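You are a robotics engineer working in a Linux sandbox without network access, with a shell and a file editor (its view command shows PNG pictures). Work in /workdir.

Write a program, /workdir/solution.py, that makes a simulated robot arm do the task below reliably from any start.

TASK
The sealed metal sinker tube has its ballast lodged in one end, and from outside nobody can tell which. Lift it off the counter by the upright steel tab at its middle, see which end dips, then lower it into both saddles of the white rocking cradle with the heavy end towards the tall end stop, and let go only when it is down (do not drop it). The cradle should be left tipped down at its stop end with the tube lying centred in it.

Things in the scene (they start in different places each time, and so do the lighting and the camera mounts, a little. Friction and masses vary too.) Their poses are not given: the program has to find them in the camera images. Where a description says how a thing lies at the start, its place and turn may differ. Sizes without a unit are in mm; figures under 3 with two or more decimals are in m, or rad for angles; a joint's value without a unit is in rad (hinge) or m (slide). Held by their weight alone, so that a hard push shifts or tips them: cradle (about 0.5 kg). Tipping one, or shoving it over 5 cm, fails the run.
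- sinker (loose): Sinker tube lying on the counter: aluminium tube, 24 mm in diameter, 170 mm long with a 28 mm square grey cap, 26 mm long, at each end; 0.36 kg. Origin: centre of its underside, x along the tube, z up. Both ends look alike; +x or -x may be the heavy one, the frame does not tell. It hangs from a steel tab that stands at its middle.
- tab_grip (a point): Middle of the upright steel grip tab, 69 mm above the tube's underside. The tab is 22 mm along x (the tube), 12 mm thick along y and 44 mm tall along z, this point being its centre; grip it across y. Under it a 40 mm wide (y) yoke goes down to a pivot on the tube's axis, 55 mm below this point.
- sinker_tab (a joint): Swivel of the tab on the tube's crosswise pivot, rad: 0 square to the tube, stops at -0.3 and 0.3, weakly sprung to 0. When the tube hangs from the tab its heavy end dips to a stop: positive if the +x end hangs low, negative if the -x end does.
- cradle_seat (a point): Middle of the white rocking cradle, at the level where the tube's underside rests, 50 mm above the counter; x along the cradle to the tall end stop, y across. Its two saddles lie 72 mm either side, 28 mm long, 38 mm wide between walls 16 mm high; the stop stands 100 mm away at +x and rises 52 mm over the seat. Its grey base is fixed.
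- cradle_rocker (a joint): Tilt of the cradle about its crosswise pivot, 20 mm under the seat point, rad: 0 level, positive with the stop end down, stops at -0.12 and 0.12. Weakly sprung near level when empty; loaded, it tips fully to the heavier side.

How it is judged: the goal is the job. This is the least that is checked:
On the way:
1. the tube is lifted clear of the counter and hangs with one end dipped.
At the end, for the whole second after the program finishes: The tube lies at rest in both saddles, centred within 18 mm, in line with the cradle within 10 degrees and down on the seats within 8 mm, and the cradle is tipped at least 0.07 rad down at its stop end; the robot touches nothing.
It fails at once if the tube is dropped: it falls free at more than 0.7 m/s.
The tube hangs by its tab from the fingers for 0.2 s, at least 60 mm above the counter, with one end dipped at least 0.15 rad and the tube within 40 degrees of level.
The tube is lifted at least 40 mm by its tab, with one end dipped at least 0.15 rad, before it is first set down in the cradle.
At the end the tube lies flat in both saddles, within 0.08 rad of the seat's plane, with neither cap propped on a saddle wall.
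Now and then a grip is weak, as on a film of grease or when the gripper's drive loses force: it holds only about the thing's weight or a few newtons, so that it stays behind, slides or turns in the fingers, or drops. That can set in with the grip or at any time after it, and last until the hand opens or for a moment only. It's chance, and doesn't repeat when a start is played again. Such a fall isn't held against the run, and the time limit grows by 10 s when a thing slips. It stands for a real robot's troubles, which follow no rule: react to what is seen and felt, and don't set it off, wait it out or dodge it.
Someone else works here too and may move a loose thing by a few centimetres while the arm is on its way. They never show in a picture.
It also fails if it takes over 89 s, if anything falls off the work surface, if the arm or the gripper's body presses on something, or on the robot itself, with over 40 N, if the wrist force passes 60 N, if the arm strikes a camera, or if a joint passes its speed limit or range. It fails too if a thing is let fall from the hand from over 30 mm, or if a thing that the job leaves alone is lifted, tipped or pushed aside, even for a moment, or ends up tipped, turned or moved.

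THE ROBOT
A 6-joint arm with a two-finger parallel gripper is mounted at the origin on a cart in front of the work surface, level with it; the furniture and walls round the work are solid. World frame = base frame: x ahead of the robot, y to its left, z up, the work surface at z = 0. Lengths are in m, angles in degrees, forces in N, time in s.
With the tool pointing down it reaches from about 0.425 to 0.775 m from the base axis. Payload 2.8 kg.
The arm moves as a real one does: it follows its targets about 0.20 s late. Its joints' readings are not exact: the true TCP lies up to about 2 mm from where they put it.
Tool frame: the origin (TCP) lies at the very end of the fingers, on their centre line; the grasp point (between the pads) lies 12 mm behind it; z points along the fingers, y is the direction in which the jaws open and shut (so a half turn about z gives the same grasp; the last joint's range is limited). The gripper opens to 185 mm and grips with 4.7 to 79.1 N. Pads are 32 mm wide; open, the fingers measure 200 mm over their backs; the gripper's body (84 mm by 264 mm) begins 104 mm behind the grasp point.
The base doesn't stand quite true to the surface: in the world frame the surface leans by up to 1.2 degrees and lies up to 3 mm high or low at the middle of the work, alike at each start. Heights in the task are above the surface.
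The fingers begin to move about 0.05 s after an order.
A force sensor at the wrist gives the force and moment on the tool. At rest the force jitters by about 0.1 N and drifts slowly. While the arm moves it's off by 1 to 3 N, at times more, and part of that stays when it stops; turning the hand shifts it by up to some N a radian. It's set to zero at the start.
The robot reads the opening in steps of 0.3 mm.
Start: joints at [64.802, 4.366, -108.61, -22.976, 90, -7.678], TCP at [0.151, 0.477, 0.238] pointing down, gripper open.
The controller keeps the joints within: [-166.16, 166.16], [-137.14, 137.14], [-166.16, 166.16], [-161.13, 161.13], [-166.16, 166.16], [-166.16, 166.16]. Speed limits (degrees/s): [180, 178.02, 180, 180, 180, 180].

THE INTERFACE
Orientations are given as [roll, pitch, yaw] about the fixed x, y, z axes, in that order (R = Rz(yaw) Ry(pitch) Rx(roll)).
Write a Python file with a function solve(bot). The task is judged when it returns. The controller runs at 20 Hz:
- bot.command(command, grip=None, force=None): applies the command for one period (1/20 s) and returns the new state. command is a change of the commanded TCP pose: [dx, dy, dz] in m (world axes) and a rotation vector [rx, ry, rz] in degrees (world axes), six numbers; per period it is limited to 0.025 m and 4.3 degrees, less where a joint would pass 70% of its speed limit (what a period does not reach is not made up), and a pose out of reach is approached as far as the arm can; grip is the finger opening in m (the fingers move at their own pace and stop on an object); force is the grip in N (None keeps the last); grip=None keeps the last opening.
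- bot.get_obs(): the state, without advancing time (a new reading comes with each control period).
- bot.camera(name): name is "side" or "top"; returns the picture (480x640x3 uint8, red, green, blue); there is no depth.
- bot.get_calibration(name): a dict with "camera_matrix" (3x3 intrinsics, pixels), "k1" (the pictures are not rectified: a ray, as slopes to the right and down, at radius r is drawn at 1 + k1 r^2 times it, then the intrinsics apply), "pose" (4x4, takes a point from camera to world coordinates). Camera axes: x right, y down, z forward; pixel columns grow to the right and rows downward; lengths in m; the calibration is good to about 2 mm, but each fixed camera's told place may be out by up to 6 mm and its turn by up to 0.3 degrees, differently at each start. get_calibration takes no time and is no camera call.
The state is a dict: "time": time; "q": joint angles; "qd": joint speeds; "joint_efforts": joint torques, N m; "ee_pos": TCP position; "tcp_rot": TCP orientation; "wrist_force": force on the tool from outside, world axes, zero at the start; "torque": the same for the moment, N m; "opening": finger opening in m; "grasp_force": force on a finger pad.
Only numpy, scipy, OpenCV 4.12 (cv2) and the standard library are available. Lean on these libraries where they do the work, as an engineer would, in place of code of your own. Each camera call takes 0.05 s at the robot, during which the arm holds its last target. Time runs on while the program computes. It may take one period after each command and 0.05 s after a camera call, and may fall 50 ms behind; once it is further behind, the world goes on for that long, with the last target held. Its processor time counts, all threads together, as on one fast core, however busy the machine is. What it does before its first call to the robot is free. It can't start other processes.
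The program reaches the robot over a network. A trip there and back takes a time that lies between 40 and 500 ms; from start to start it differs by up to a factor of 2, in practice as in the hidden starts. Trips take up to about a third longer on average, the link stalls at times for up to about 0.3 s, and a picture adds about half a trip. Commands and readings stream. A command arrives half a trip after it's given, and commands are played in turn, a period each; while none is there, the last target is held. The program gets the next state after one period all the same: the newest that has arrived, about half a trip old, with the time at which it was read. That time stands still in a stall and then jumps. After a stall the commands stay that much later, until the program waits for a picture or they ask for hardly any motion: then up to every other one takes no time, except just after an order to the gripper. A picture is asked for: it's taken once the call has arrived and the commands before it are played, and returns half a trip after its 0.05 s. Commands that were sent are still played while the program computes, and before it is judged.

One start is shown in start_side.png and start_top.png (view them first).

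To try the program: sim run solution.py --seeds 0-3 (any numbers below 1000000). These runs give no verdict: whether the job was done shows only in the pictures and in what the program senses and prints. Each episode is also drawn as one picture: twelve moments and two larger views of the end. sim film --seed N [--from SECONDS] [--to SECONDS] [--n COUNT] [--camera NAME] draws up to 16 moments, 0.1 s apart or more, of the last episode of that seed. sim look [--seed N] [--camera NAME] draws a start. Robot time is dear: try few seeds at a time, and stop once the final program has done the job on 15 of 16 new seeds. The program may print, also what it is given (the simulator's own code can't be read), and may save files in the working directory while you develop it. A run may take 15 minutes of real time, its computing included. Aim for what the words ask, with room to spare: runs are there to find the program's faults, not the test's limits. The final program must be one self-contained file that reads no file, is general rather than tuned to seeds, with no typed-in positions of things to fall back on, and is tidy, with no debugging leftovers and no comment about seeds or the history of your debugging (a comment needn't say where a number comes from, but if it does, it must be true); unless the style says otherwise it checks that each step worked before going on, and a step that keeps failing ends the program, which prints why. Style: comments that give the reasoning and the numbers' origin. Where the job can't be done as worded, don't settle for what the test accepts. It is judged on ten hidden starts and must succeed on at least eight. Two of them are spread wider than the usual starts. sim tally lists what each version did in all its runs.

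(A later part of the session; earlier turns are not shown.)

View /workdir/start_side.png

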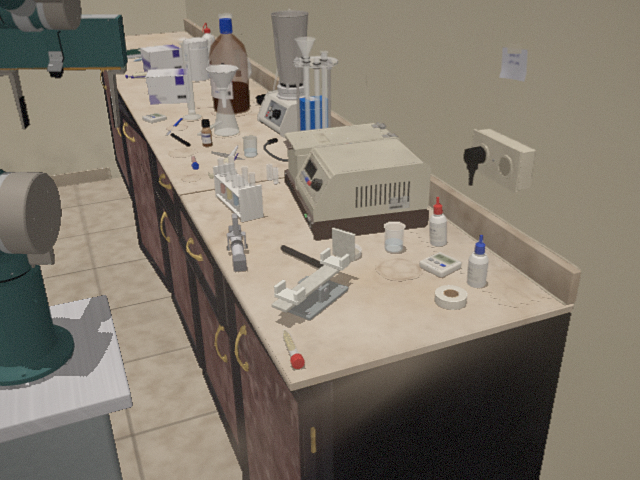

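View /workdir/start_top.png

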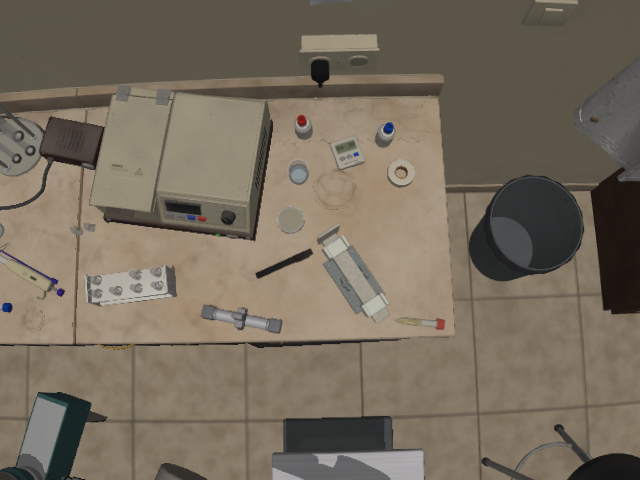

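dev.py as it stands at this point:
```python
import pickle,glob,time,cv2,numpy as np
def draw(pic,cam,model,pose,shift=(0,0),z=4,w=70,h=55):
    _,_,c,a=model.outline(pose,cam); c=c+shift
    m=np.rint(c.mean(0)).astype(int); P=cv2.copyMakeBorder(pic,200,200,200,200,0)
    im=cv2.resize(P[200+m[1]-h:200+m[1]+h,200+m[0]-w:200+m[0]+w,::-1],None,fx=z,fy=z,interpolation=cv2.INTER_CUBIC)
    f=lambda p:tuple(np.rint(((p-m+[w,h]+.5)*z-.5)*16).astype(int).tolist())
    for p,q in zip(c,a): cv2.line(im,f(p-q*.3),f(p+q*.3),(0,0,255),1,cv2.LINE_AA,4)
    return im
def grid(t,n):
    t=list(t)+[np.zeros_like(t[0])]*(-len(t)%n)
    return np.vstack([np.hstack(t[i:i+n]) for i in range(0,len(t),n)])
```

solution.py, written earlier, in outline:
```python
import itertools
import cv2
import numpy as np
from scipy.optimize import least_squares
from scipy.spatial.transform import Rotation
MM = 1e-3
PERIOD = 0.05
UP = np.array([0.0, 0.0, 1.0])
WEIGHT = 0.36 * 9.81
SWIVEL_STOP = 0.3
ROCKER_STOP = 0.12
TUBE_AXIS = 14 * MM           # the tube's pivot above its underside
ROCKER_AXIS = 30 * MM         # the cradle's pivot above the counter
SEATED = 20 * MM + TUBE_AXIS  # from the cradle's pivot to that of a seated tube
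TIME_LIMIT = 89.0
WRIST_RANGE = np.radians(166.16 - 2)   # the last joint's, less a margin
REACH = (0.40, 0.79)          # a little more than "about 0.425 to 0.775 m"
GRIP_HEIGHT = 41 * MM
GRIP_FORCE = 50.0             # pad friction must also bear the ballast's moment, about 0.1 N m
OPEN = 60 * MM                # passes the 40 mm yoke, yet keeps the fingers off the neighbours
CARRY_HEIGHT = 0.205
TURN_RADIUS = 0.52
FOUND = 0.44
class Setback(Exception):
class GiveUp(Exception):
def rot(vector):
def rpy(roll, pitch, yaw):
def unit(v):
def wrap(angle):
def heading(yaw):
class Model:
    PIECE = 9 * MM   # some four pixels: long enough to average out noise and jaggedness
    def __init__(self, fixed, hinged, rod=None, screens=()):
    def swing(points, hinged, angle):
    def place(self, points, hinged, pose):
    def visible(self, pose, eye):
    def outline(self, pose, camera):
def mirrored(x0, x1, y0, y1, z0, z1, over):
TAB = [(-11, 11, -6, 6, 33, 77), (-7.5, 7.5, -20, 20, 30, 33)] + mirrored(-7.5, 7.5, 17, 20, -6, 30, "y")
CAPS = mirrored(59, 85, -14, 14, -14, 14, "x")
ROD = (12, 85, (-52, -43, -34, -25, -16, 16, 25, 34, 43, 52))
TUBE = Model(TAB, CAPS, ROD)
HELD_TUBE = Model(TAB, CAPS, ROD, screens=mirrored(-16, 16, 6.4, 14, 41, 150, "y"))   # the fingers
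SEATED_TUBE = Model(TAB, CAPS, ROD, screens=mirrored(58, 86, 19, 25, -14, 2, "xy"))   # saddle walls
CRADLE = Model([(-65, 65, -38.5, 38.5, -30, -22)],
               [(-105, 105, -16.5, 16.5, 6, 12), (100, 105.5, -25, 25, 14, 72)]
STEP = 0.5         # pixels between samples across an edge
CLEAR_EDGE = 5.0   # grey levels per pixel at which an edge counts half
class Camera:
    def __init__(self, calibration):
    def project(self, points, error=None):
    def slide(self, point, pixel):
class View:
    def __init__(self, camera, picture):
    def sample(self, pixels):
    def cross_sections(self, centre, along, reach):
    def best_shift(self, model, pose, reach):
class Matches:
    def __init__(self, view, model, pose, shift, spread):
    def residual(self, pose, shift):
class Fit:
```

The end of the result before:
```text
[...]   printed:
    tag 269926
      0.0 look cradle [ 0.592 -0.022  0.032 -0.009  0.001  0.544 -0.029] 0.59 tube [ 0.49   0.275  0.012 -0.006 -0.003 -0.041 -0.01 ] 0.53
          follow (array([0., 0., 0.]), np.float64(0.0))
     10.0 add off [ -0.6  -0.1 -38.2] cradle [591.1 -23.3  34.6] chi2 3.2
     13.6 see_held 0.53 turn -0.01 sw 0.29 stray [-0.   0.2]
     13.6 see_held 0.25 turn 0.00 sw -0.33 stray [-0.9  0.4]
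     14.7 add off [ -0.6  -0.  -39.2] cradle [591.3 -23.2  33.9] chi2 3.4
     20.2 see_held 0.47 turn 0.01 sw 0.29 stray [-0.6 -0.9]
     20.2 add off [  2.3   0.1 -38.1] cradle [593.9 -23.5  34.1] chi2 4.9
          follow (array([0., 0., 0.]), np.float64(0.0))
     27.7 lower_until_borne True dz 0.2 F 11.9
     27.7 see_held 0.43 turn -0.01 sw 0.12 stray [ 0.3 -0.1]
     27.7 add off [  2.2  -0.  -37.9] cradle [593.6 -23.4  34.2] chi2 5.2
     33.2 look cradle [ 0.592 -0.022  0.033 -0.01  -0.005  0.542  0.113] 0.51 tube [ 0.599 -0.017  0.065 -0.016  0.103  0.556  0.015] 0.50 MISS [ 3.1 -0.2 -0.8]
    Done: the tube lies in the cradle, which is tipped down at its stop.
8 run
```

```bash
cd /workdir; cat > t6.py <<'E'
from solution import *; from dev import *
import sys,os
np.set_printoptions(precision=2,suppress=True,linewidth=200)
out=pickle.load(open('sv.pkl','rb')) if os.path.exists('sv.pkl') else {}
for fn in sorted(glob.glob('data/run*.pkl')):
    if fn in out: continue
    L=pickle.load(open(fn,'rb')); C=[Camera(L['cal'][n]) for n in('top','side')]; P=L['pics']
    tops=[i for i,p in enumerate(P) if p[0]=='top']; i0,i1=tops[-2:]
    held=[i for i in range(i0+2,i1) if P[i][2]['opening']<.02]
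    if len(held)!=4: continue
    V0=[View(c,P[i0+k][1]) for k,c in enumerate(C)]; V=[View(c,P[i1+k][1]) for k,c in enumerate(C)]
    c0=find_cradle(V0,None); t0=find_tube(V0,c0.pose); c=find_cradle(V,c0); t=find_tube(V,c.pose)
    s=Survey(C,c,t); seat=seated_pose(np.r_[s.cradle,c.pose[3:]],.12); miss=(s.tube-seat[:3])@rpy(*seat[3:6])*1e3
    tube,pix,moved=t0.pose.copy(),t0.pixels[1],np.zeros(3)
    for i in range(i0+2,held[0]):
        m,tube[5],pix=follow(View(C[1],P[i][1]),TUBE,tube,pix); tube[:3]+=m; moved=moved+m
    o=P[held[2]][2]; heavy=np.sign(np.cos(np.radians(o['tcp_rot'][2])-c0.pose[5]))
    S=[]
    for i,dip in zip(held,(0,.3,.3,.12)):
        o=P[i][2]; yaw=np.radians(o['tcp_rot'][2]); g=np.r_[o['ee_pos']-[0,0,.041],0,0,yaw,dip*heavy]
        if dip==0: g[:3]=C[1].slide(g[:3],pix)
        else: g[:3]=C[1].slide(g[:3],C[1].project(g[:3])+sh)
        f=Fit([View(C[1],P[i][1])],HELD_TUBE,g,[1e-4]*3+[.005,.03,.01,.05],4 if dip==0 or i==held[2] else 2,20)
        sh=f.pixels[0]-C[1].project(o['ee_pos']-[0,0,.041]); S.append((o['ee_pos'],yaw,f.pixels[0]))
    out[fn]=dict(C=C,c0=c0,t0=t0,moved=moved,S=S,miss=miss,c=c,t=t,held=held)
pickle.dump(out,open('sv.pkl','wb'))
E
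cat > t7.py <<'E'
from solution import *; from dev import *
np.set_printoptions(precision=1,suppress=True,linewidth=200)
E=[]
for fn,d in pickle.load(open('sv.pkl','rb')).items():
    s=Survey(d['C'],d['c0'],d['t0']); s.moved=d['moved']
    for a in d['S'][:3]: s.add(*a)
    tcp,yaw,_=d['S'][3]; c=d['c0'].pose
    def lat(x): 
        seat=seated_pose(np.r_[x[12:15],c[3:]],.12); return (tcp+rpy(0,0,yaw)@x[-3:]-seat[:3])@rpy(*seat[3:6])*1e3
    r=least_squares(s.residual,s.x,x_scale=MM); cov=np.linalg.inv(r.jac.T@r.jac)
    g=np.array([(lat(s.x+e*1e-5)-lat(s.x))*1e5 for e in np.eye(len(s.x))])
    e=lat(s.x)-d['miss'];E.append(e)
    print(fn[8:14],'yaws %4.0f %4.0f cr %3.0f'%(np.degrees(d['S'][0][1]),np.degrees(yaw),np.degrees(wrap(c[5]))),'miss',d['miss'],'err',e,'sig',np.sqrt(np.diag(g.T@cov@g)),'chi %.1f'%(2*r.cost),'push',(d['S'][0][0]+rpy(0,0,d['S'][0][1])@s.x[18:21]-s.tube-s.moved)@rpy(0,0,d['S'][0][1])*1e3,s.x[:3]*1e3,s.x[6:9]*1e3)
print(np.mean(E,0),np.std(E,0))
E
export OMP_NUM_THREADS=1; python3 t6.py; python3 t7.py
```

```text
266185 yaws  102  -32 cr -32 miss [ 1.9  4.4 -0.4] err [-0.4 -1.7  0.6] sig [0.8 1.8 1.3] chi 5.4 push [-0.2 -0.7  0. ] [-2.4 -1.3 -0.7] [ 3.2 -1.2  0.7]
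267544 yaws   14  153 cr -27 miss [ 1.  -3.3 -0.1] err [ 0.6  3.2 -0.8] sig [0.8 2.3 1.6] chi 2.3 push [ 0.2 -0.6  0.1] [ 0.3 -0.6 -0.1] [-0.9  0.2  0.1]
268538 yaws   77  149 cr -31 miss [ 2.2  3.  -0.3] err [-0.1 -2.9  2.2] sig [0.8 2.  1.4] chi 5.8 push [-0.3  4.2 -0.2] [1.1 0.3 0.8] [ 1.1 -0.9 -0.8]
269926 yaws   -2   31 cr  31 miss [ 3.1 -0.2 -0.8] err [-2.1 -0.7  1.1] sig [2.3 1.7 1.4] chi 5.0 push [-0.2  3.3 -0.1] [2.7 0.1 1.5] [-0.4 -0.5 -1.5]
276301 yaws   17 -167 cr  13 miss [ 1.5 -0.3 -0.8] err [-0.5 -0.3  0.6] sig [1.7 1.5 1.2] chi 3.1 push [0.1 0.1 0. ] [0.4 0.3 0.1] [-0.3 -0.9 -0.1]
278162 yaws   95  -16 cr -16 miss [ 1.9 -1.2  0.5] err [-0.9  0.5 -0.3] sig [0.9 2.  1.4] chi 1.8 push [-0.1 -1.9  0.2] [-1.2 -1.4 -0.3] [ 1.2 -0.3  0.3]
292362 yaws   70 -177 cr   3 miss [3.3 0.3 0.3] err [-1.3 -1.1  1.7] sig [1.7 2.2 1.4] chi 6.7 push [0.2 2.  0.2] [ 1.9 -2.8  0.1] [-1.4 -0.6 -0.1]
292513 yaws -107   -6 cr  -5 miss [ 1.9 -0.9  0.5] err [-0.7 -0.2  0.9] sig [1.4 2.3 1.4] chi 4.6 push [ 0.2  0.2 -0. ] [-1.1  0.1 -0.7] [ 1.2 -2.5  0.7]
293494 yaws   49   16 cr  16 miss [ 1.2 -1.5 -0.1] err [-0.3  0.5  0.3] sig [1.7 1.6 1.4] chi 5.9 push [ 0.7 -3.9  0.5] [-1.   0.8 -0.9] [-1.4  0.2  0.9]
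293736 yaws  -64 -159 cr  21 miss [ 1.1 -1.6  0.5] err [-0.4  1.2 -1.2] sig [1.6 1.4 1.2] chi 3.2 push [0.  0.9 0.1] [-0.3 -0.8 -0.8] [ 2.5 -1.4  0.8]
294607 yaws  -20 -173 cr   7 miss [ 1.1 -1.5  0.7] err [1.6 1.7 0.2] sig [1.7 2.  1.5] chi 4.4 push [-0.  1.  0.] [ 2.3 -1.1  1.1] [ 0.6  0.2 -1.1]
[-0.4  0.   0.5] [0.9 1.6 1. ]
```

```bash
cd /workdir; cat > t8.py <<'E'
from solution import *; from dev import *
np.set_printoptions(precision=2,suppress=True,linewidth=200)
S=[]
for fn in sorted(glob.glob('data/exp*.pkl')):
    cal,log,pics,t,c=pickle.load(open(fn,'rb'))
    for n,p,o in pics:
        if n in('hover','lifted','beside','above','low'): S.append((n,p,o,cal))
def mk(h,x=42,y=132): return Model([(-x,x,-y,y,116-190,h-190)],[],screens=[(-45,45,-45,45,h-190,300)])
def fit(m,s,c):
    n,p,o,cal=s; g=np.r_[o['ee_pos']+[0,0,.19],0,0,np.radians(o['tcp_rot'][2]),0]; cam=Camera(cal[c])
    f=Fit([View(cam,p[c])],m,g,[1e-4]*3+[.002,.002,.005,.01],7,20); return f,f.pixels[0]-cam.project(g[:3]),cam
for h in range(180,215,3): print(h,[np.mean([fit(mk(h),s,c)[0].score for s in S]).round(3) for c in('top','side')])
out=[]
for s in S[:1]+S[2:3]+S[4:5]+S[-1:]:
    for c in('top','side'):
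        f,sh,cam=fit(mk(198),s,c); out.append(draw(s[1][c],cam,mk(198),f.pose,sh,z=4,w=110,h=60))
cv2.imwrite('pics/z.png',grid(out,2))
E
python3 t8.py
```

View /workdir/pics/z.png

```text
180 [np.float64(0.336), np.float64(0.218)]
183 [np.float64(0.34), np.float64(0.212)]
186 [np.float64(0.328), np.float64(0.225)]
189 [np.float64(0.322), np.float64(0.226)]
192 [np.float64(0.304), np.float64(0.235)]
195 [np.float64(0.291), np.float64(0.239)]
198 [np.float64(0.299), np.float64(0.242)]
201 [np.float64(0.305), np.float64(0.244)]
204 [np.float64(0.32), np.float64(0.245)]
207 [np.float64(0.334), np.float64(0.244)]
210 [np.float64(0.324), np.float64(0.247)]
213 [np.float64(0.318), np.float64(0.264)]
```

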